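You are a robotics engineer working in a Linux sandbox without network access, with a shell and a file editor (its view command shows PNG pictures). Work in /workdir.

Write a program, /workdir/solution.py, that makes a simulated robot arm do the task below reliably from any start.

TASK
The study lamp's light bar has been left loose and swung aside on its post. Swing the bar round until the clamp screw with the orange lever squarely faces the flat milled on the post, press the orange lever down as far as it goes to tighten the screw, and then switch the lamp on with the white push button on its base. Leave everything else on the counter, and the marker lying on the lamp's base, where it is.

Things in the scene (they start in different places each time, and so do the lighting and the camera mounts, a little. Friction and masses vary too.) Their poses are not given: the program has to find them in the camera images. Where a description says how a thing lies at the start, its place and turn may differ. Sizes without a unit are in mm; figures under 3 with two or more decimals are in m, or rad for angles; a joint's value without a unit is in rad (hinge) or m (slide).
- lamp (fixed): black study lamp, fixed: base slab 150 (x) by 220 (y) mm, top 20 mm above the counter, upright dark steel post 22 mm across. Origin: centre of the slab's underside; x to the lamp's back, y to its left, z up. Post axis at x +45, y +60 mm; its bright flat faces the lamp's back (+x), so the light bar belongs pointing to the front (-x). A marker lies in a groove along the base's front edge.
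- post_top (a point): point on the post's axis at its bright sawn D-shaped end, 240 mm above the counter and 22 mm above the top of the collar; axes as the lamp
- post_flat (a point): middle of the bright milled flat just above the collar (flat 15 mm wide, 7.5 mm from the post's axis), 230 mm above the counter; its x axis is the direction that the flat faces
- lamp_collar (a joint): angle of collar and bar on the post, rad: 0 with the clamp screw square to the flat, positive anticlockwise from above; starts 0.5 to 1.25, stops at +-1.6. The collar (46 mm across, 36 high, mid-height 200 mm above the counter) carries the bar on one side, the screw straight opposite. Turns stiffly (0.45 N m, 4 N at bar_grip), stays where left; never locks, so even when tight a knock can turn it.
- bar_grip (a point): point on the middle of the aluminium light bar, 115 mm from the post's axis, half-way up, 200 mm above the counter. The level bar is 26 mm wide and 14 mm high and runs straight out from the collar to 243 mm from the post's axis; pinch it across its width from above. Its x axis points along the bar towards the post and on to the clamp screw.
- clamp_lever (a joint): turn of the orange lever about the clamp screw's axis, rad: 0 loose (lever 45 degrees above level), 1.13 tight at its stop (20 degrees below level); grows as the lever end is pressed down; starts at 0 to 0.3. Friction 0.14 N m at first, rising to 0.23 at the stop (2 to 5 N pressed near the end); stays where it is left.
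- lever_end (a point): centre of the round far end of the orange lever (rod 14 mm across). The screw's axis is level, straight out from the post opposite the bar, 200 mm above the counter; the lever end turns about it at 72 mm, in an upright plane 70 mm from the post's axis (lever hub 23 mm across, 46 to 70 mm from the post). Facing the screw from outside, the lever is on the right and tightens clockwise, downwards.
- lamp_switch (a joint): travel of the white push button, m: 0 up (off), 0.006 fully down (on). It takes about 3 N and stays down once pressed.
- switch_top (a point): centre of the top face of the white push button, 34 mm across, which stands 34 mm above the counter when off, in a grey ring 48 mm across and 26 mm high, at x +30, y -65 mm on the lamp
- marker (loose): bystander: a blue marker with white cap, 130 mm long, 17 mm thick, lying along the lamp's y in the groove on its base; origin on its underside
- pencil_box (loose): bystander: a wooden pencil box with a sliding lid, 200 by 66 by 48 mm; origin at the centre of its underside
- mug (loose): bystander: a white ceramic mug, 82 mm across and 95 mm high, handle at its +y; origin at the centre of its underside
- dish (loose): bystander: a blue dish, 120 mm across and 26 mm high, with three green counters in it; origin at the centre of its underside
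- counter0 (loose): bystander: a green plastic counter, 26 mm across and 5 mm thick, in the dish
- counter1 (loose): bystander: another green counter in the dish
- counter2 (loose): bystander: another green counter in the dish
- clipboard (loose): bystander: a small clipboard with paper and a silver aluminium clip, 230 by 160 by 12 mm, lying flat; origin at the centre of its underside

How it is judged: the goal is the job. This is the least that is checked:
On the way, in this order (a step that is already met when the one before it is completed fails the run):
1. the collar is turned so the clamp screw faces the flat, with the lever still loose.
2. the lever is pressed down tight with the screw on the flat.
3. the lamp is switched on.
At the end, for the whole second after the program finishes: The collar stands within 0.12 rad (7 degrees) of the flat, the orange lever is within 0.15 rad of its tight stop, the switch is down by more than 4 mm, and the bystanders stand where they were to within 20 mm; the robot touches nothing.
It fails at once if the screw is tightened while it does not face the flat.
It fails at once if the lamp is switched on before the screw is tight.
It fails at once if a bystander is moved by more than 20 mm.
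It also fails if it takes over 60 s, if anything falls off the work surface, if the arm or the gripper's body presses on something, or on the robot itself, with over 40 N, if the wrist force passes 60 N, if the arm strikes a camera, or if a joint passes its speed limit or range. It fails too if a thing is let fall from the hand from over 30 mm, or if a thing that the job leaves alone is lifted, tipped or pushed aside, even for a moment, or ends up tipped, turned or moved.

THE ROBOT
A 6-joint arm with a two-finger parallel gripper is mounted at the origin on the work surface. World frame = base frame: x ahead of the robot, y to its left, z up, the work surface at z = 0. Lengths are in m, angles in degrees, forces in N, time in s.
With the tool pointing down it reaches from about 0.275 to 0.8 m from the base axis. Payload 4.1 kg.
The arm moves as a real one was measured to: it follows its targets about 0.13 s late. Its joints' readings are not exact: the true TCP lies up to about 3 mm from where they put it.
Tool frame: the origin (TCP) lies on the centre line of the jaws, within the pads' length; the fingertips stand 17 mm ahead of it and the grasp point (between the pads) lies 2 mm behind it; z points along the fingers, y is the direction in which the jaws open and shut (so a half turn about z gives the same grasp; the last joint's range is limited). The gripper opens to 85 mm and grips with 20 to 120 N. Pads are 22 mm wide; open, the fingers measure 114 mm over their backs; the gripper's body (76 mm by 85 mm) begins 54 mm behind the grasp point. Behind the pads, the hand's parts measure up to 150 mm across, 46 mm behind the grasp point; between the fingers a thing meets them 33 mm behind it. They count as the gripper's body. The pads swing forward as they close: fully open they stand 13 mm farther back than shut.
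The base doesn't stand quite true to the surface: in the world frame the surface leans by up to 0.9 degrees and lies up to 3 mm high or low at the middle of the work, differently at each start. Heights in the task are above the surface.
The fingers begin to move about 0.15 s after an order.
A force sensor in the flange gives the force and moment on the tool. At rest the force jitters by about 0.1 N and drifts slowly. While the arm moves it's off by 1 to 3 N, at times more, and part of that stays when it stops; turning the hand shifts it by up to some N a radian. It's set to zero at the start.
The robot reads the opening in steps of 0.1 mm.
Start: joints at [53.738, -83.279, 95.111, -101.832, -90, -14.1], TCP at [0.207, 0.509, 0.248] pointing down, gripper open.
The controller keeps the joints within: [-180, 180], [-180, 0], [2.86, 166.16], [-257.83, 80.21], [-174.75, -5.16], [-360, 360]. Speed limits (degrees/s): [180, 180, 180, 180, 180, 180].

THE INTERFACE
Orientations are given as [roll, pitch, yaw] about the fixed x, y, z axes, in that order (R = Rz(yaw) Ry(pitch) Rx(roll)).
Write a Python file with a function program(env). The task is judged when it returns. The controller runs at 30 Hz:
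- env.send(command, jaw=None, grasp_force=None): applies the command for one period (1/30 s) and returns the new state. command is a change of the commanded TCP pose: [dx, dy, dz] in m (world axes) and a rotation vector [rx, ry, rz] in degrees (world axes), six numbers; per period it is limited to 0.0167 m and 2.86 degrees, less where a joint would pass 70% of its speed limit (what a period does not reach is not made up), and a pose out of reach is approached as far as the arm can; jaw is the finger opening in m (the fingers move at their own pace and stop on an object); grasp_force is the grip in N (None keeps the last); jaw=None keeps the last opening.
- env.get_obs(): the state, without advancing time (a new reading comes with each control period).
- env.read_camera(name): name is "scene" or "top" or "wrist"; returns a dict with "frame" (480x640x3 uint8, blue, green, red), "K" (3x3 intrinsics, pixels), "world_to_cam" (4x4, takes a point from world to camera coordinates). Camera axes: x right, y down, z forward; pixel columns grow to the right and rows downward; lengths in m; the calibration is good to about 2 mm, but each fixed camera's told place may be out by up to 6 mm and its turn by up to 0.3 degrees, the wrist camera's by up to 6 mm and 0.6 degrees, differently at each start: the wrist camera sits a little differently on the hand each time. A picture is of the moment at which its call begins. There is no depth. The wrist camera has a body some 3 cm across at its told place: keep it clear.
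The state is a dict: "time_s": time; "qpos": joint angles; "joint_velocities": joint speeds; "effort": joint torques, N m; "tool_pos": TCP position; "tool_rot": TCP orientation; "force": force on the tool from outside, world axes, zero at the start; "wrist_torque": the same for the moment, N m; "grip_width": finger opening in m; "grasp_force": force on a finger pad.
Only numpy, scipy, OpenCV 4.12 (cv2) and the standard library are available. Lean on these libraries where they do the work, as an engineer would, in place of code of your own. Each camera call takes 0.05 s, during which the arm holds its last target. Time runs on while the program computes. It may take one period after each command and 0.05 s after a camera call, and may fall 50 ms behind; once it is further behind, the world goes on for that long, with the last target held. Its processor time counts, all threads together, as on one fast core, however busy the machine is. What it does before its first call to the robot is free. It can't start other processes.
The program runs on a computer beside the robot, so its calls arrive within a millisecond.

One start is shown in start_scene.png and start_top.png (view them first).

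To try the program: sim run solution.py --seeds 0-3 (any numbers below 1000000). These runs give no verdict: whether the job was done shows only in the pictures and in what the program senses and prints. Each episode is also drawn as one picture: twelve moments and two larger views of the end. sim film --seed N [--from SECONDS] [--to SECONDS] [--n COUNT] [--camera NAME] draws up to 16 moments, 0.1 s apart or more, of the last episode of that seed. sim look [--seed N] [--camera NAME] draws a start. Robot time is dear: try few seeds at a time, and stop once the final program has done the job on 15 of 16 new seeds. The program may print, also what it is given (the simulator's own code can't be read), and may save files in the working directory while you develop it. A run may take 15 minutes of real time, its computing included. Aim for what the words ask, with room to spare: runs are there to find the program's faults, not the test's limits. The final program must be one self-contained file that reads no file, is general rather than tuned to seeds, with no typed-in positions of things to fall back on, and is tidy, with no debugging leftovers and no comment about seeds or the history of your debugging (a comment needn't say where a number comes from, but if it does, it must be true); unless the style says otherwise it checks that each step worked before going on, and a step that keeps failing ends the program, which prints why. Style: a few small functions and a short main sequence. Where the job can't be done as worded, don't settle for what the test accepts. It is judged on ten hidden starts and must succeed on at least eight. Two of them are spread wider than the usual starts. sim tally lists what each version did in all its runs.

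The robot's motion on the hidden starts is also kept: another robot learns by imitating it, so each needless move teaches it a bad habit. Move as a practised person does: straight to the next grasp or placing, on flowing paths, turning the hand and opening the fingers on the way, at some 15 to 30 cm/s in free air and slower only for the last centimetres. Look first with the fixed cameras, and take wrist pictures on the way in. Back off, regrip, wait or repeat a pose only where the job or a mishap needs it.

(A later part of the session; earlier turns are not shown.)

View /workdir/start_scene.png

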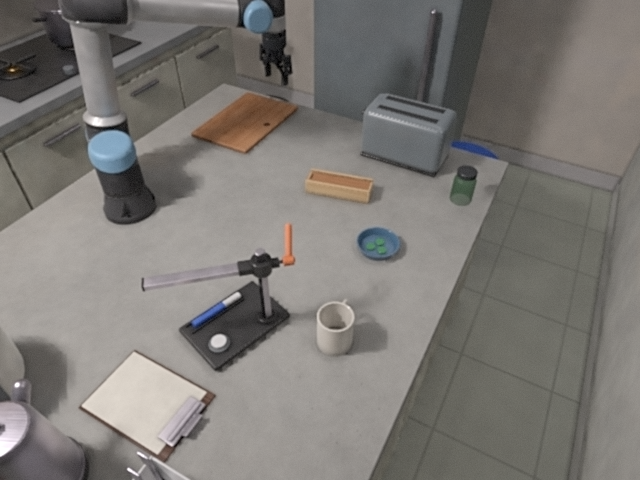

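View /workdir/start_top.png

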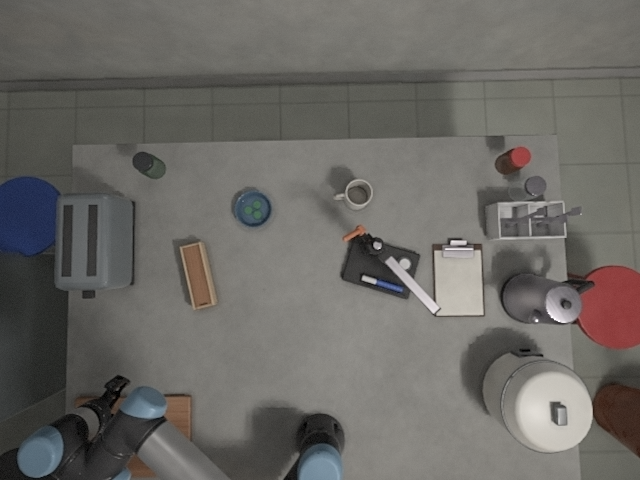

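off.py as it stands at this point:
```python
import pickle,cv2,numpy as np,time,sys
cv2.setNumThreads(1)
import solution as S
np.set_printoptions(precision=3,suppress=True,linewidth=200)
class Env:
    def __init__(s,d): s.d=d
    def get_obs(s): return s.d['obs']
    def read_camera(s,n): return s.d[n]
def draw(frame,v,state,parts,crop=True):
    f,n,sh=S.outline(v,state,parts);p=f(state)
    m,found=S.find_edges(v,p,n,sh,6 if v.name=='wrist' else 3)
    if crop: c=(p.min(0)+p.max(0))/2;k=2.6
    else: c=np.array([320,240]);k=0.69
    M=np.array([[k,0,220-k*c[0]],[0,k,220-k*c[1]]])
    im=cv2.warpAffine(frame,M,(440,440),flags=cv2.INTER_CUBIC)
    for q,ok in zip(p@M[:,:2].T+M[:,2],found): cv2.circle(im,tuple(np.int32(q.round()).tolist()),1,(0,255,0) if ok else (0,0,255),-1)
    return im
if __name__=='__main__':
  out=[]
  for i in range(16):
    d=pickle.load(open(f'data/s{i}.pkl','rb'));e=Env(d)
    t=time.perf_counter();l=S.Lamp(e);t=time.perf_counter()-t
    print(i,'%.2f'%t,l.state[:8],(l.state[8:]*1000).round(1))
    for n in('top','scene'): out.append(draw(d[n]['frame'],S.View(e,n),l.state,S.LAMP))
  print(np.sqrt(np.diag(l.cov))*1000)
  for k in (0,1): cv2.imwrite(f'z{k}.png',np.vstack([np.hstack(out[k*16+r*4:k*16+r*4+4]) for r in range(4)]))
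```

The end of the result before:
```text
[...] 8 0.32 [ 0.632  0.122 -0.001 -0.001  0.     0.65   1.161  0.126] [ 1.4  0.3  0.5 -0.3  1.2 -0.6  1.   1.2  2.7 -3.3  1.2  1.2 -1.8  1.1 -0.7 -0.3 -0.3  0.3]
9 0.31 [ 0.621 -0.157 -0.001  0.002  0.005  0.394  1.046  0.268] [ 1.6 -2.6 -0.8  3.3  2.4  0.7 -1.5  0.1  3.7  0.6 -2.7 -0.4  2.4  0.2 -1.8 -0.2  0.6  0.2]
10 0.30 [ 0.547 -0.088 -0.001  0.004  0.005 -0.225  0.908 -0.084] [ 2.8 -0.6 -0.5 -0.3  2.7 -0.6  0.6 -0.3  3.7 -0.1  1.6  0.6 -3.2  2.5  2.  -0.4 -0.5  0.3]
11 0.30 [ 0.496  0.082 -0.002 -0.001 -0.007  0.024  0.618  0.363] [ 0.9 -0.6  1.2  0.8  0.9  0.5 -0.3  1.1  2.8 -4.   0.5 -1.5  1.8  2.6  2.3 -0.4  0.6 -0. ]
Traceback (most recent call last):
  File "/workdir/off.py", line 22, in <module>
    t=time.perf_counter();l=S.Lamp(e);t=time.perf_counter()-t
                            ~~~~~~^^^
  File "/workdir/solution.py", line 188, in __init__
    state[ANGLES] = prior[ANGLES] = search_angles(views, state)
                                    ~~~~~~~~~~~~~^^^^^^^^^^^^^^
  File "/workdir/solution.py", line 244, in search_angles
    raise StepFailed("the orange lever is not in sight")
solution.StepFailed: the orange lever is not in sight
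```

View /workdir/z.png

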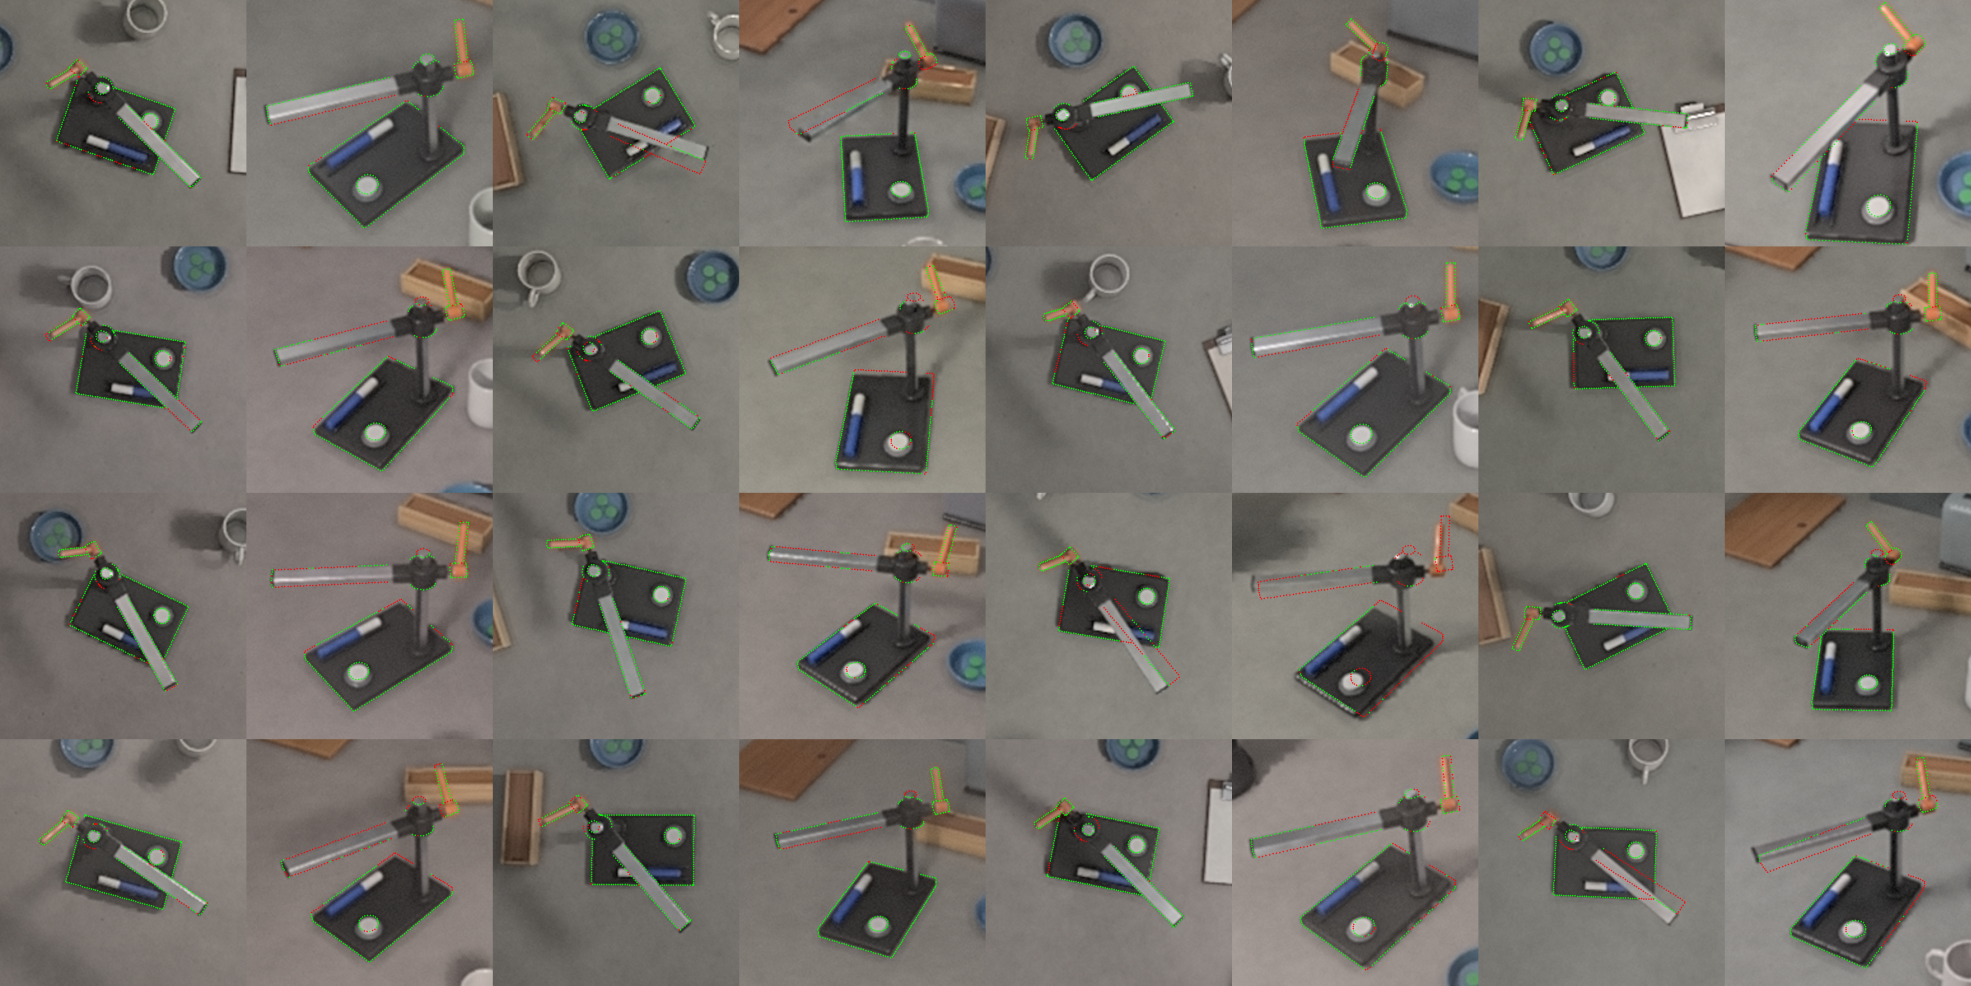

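```bash
cd /workdir; cat > diag.py <<'E'
from off import *
out=[]
for i in range(16):
    d=pickle.load(open(f'data/s{i}.pkl','rb'));e=Env(d)
    row=[]
    for n in('top','scene'):
        v=[S.View(e,n)]
        sp=S.SPREAD.copy();sp[8:]=1e-5;sp[3:5]=.05;sp[S.MOUNT[n].start+2]=.1
        p=np.zeros(26);p[[0,1,5]]=S.search_slab(v,p);p0=p.copy()
        st,_=S.fit(v,[S.SLAB],p,p,np.diag(S.SPREAD**2))
        st[S.ANGLES]=p[S.ANGLES]=S.search_angles(v,st)
        for k in range(2): st,_=S.fit(v,S.LAMP,st,p,np.diag(sp**2))
        row.append(st)
        print(i,n,p0[[0,1,5]],st[:8],'depth %.1f'%(1000*st[S.MOUNT[n].start+2]),end=' | ')
        if i in(3,12,9,10): out.append(draw(d[n]['frame'],v[0],st,S.LAMP))
    print(((row[0]-row[1])[:2]*1000).round(1))
cv2.imwrite('z.png',np.vstack([np.hstack(out[:4]),np.hstack(out[4:])]))
E
python3 diag.py
```

View /workdir/z.png

```text
0 top [ 0.56  -0.1   -0.349] [ 0.566 -0.099  0.     0.051 -0.026 -0.342  1.131  0.087] depth -54.4 | 0 scene [ 0.555 -0.11  -0.349] [ 0.549 -0.107 -0.    -0.007 -0.002 -0.331  1.081  0.151] depth 17.8 | [16.4  8.4]
1 top [0.565 0.155 0.524] [ 0.566  0.158 -0.    -0.003  0.003  0.518  0.743  0.067] depth 17.0 | 1 scene [0.575 0.135 0.524] [ 0.572  0.146  0.    -0.034 -0.009  0.523  0.702  0.078] depth 23.3 | [-5.2 11.7]
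2 top [ 0.555  0.025 -0.175] [ 0.554  0.02  -0.     0.015 -0.001 -0.132  0.952  0.158] depth 13.8 | 2 scene [ 0.555  0.015 -0.087] [ 0.546  0.021 -0.    -0.013 -0.017 -0.123  0.889  0.211] depth 27.6 | [ 8.  -0.5]
3 top [ 0.555 -0.015  0.349] [ 0.556 -0.022  0.     0.019 -0.02   0.401  0.579  0.088] depth -6.3 | 3 scene [ 0.56  -0.03   0.436] [ 0.558 -0.027 -0.    -0.035 -0.039  0.419  0.524  0.266] depth 20.7 | [-2.2  4.9]
4 top [ 0.6    0.05  -0.524] [ 0.601  0.046  0.     0.032 -0.023 -0.443  0.976  0.002] depth -51.3 | 4 scene [ 0.6    0.04  -0.436] [ 0.594  0.047  0.    -0.027  0.005 -0.418  0.908  0.05 ] depth 18.5 | [ 7.2 -1.4]
5 top [ 0.54   0.11  -0.262] [ 0.541  0.105  0.     0.037 -0.031 -0.238  0.549  0.067] depth -26.6 | 5 scene [ 0.545  0.09  -0.175] [ 0.54   0.098  0.    -0.017 -0.023 -0.237  0.627  0.209] depth 21.2 | [1.5 7. ]
6 top [ 0.485  0.04  -0.262] [ 0.489  0.035  0.     0.002  0.011 -0.254  1.243  0.089] depth -2.3 | 6 scene [ 0.495  0.035 -0.262] [ 0.485  0.04  -0.    -0.008  0.021 -0.247  1.332 -0.184] depth 32.2 | [ 3.9 -5.5]
7 top [0.485 0.15  0.   ] [ 0.483  0.146 -0.     0.011  0.001  0.029  0.719  0.215] depth 17.7 | 7 scene [0.49  0.145 0.   ] [ 0.479  0.153 -0.    -0.001  0.004  0.021  0.809 -0.204] depth 36.5 | [ 3.1 -6.6]
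8 top [0.625 0.13  0.611] [0.632 0.119 0.    0.007 0.001 0.651 1.162 0.092] depth 0.4 | 8 scene [0.645 0.105 0.611] [ 0.642  0.111 -0.    -0.035 -0.01   0.649  1.16   0.055] depth 30.8 | [-10.4   7.7]
9 top [ 0.63  -0.155  0.349] [ 0.629 -0.154  0.     0.033 -0.007  0.381  1.051  0.126] depth -38.0 | 9 scene [ 0.63  -0.165  0.349] [ 0.619 -0.165 -0.    -0.028 -0.006  0.402  1.056  0.189] depth 19.9 | [10.9 10.5]
10 top [ 0.55  -0.085 -0.262] [ 0.55  -0.086  0.     0.046 -0.011 -0.228  0.905 -0.083] depth -43.8 | 10 scene [ 0.555 -0.095 -0.175] [ 0.549 -0.092 -0.    -0.018  0.002 -0.211  0.861 -0.062] depth 23.5 | [1.9 5.7]
11 top [0.5   0.085 0.   ] [ 0.497  0.083 -0.     0.012 -0.008  0.021  0.619  0.254] depth 8.1 | 11 scene [0.51  0.065 0.   ] [ 0.501  0.07   0.    -0.029 -0.024  0.038  0.546  0.342] depth 24.6 | [-4.  12.1]
12 top [ 0.485 -0.01  -0.175] [ 0.479 -0.013 -0.     0.001 -0.021 -0.164  0.767  0.048] depth 5.5 | 12 scene [ 0.5   -0.03  -0.175] [ 0.488 -0.026 -0.    -0.02  -0.023 -0.042  0.744 -0.259] depth 100.1 | [-8.6 13.4]
13 top [0.495 0.185 0.436] [0.493 0.182 0.    0.012 0.003 0.442 1.056 0.151] depth -7.3 | 13 scene [0.495 0.17  0.436] [ 0.485  0.181  0.    -0.032 -0.014  0.452  1.083  0.014] depth 18.0 | [7.2 1.7]
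14 top [ 0.475 -0.115 -0.175] [ 0.474 -0.122 -0.     0.001 -0.012 -0.18   0.985  0.098] depth 3.3 | 14 scene [ 0.48  -0.125 -0.175] [ 0.474 -0.125 -0.    -0.015 -0.007 -0.171  1.08  -0.091] depth 16.7 | [0.8 3.3]
15 top [0.54  0.025 0.   ] [ 0.54   0.024  0.     0.042 -0.025 -0.037  0.939 -0.026] depth -26.8 | 15 scene [0.55 0.01 0.  ] [ 0.539  0.014  0.    -0.021 -0.016 -0.005  0.873  0.088] depth 22.7 | [ 1.2 10.2]
```

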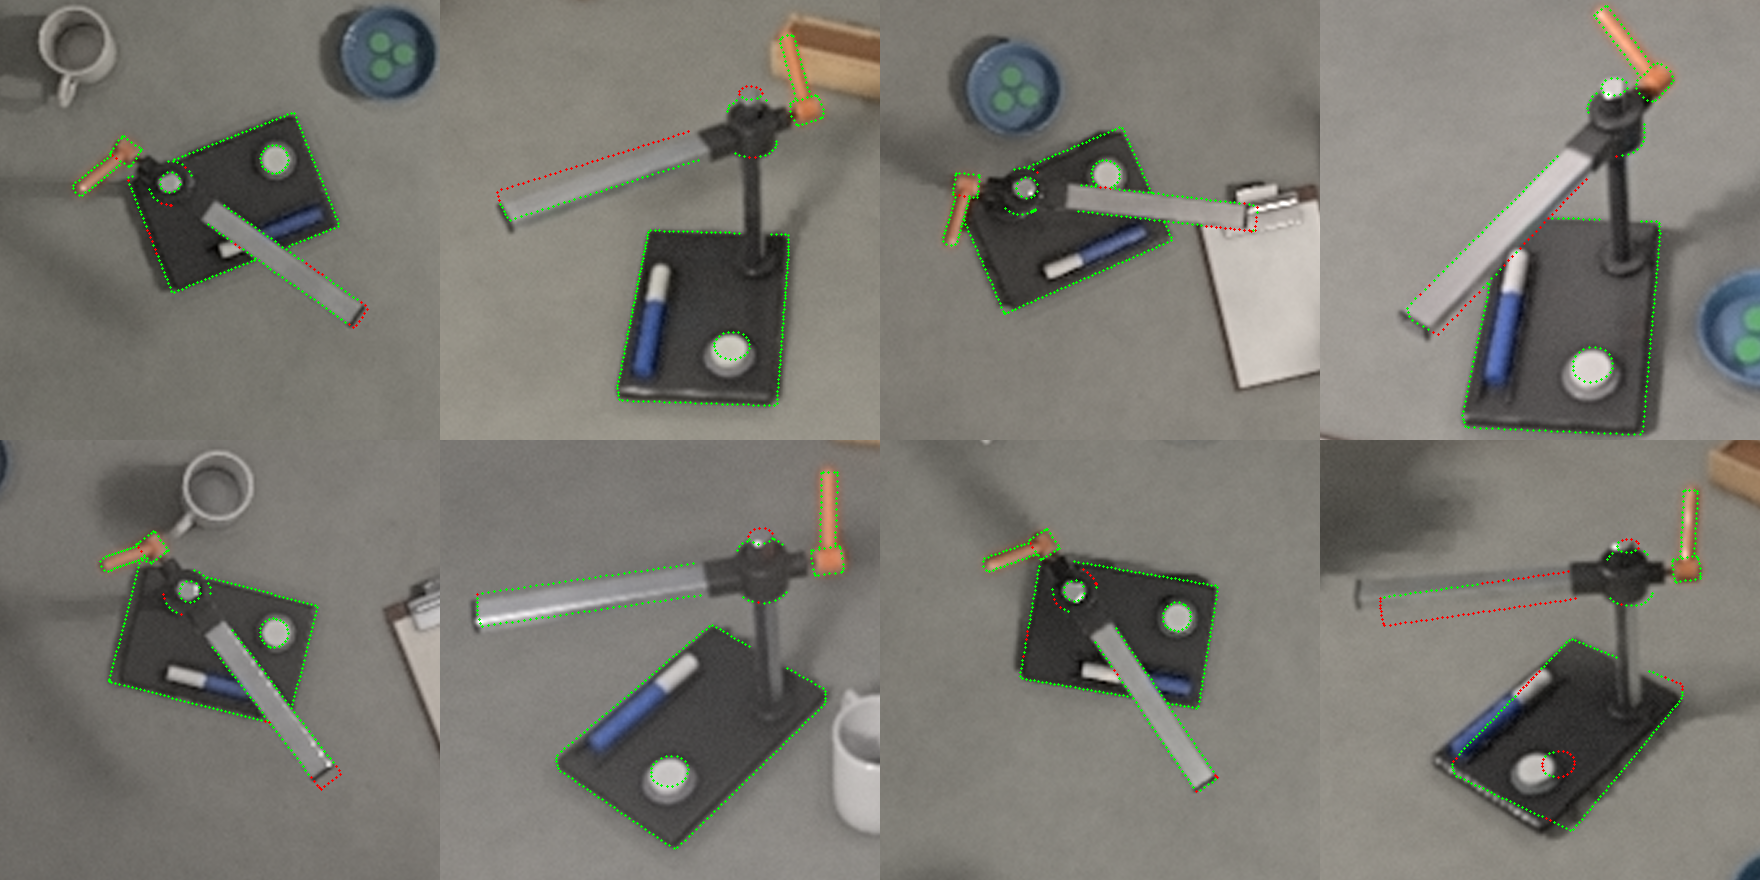

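```bash
cd /workdir; cat > fly_tail.py <<'E'

import pickle
def program(env):
    l=Lamp(env);o=env.get_obs();cur=np.r_[o['tool_pos'],np.radians(o['tool_rot'][2])];out=[]
    goals=[np.r_[cur[:2],.36,cur[3]],l.hand_pose('collar',(0.03,0.02,.13)),l.hand_pose('base',(0.1,0.03,.36)),l.hand_pose('collar',(0.08,0.02,.10))]
    for k,g in enumerate(goals):
        n=int(max(30,np.linalg.norm((g-cur)[:3])*130,abs(g-cur)[3]*45));s=(1-np.cos(np.linspace(0,np.pi,n)))/2
        for ds in np.diff(s):
            d=(g-cur)*ds;env.send([*d[:3],0,0,np.degrees(d[3])],jaw=0 if k==3 else None)
        cur=g
        for _ in range(8): o=env.send([0]*6)
        print(g,o['tool_pos'],o['tool_rot'],o['force'],o['time_s'])
        out.append(dict(obs=o,wrist=env.read_camera('wrist')))
    pickle.dump(out,open('data/fly.pkl','wb'))
    f=[x['wrist']['frame'] for x in out]
    cv2.imwrite('z.png',np.hstack(f[1:]))
E
cat solution.py fly_tail.py > fly.py; sim run fly.py --seeds 0
```

View /workdir/z.png

```text
seed 0: ran (9.93 s, 0.08 s of it while the program computed)
  peaks (forces smoothed over 0.04 s; joint_speed as a share of its limit): {'wrist_N': 0.66, 'joint_speed': 0.31}
  printed:
    [0.20745029 0.50935427 0.36       1.184004  ] [0.2074706  0.50937113 0.35993424] [ 1.79998070e+02 -6.82116421e-03  6.78384322e+01] [-0.25684478  0.60564172 -0.4481218 ] 1.4667
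    [ 0.62457061 -0.03014345  0.33000224  0.78409735] [ 0.62454426 -0.03011813  0.3299692 ] [-1.79997308e+02  1.79308041e-03  4.49244748e+01] [ 0.91083595 -0.72734061  0.4632863 ] 4.6833
    [ 0.65892826 -0.11261038  0.35958257 -0.34855088] [ 0.65892804 -0.1126045   0.35955389] [ 1.79999816e+02  1.16915476e-03 -1.99485570e+01] [ 3.86147169 -5.70582326 -0.09695562] 6.6333
    [0.65994351 0.00530676 0.30013519 0.78409735] [0.65994335 0.00528899 0.30015152] [-1.79998767e+02  2.52311053e-04  4.49031608e+01] [ 1.99331068 -0.54775387 -0.19508808] 8.5833
seed 0 drawn, picture: /workdir/pics/film_19_0.png
1 run
```

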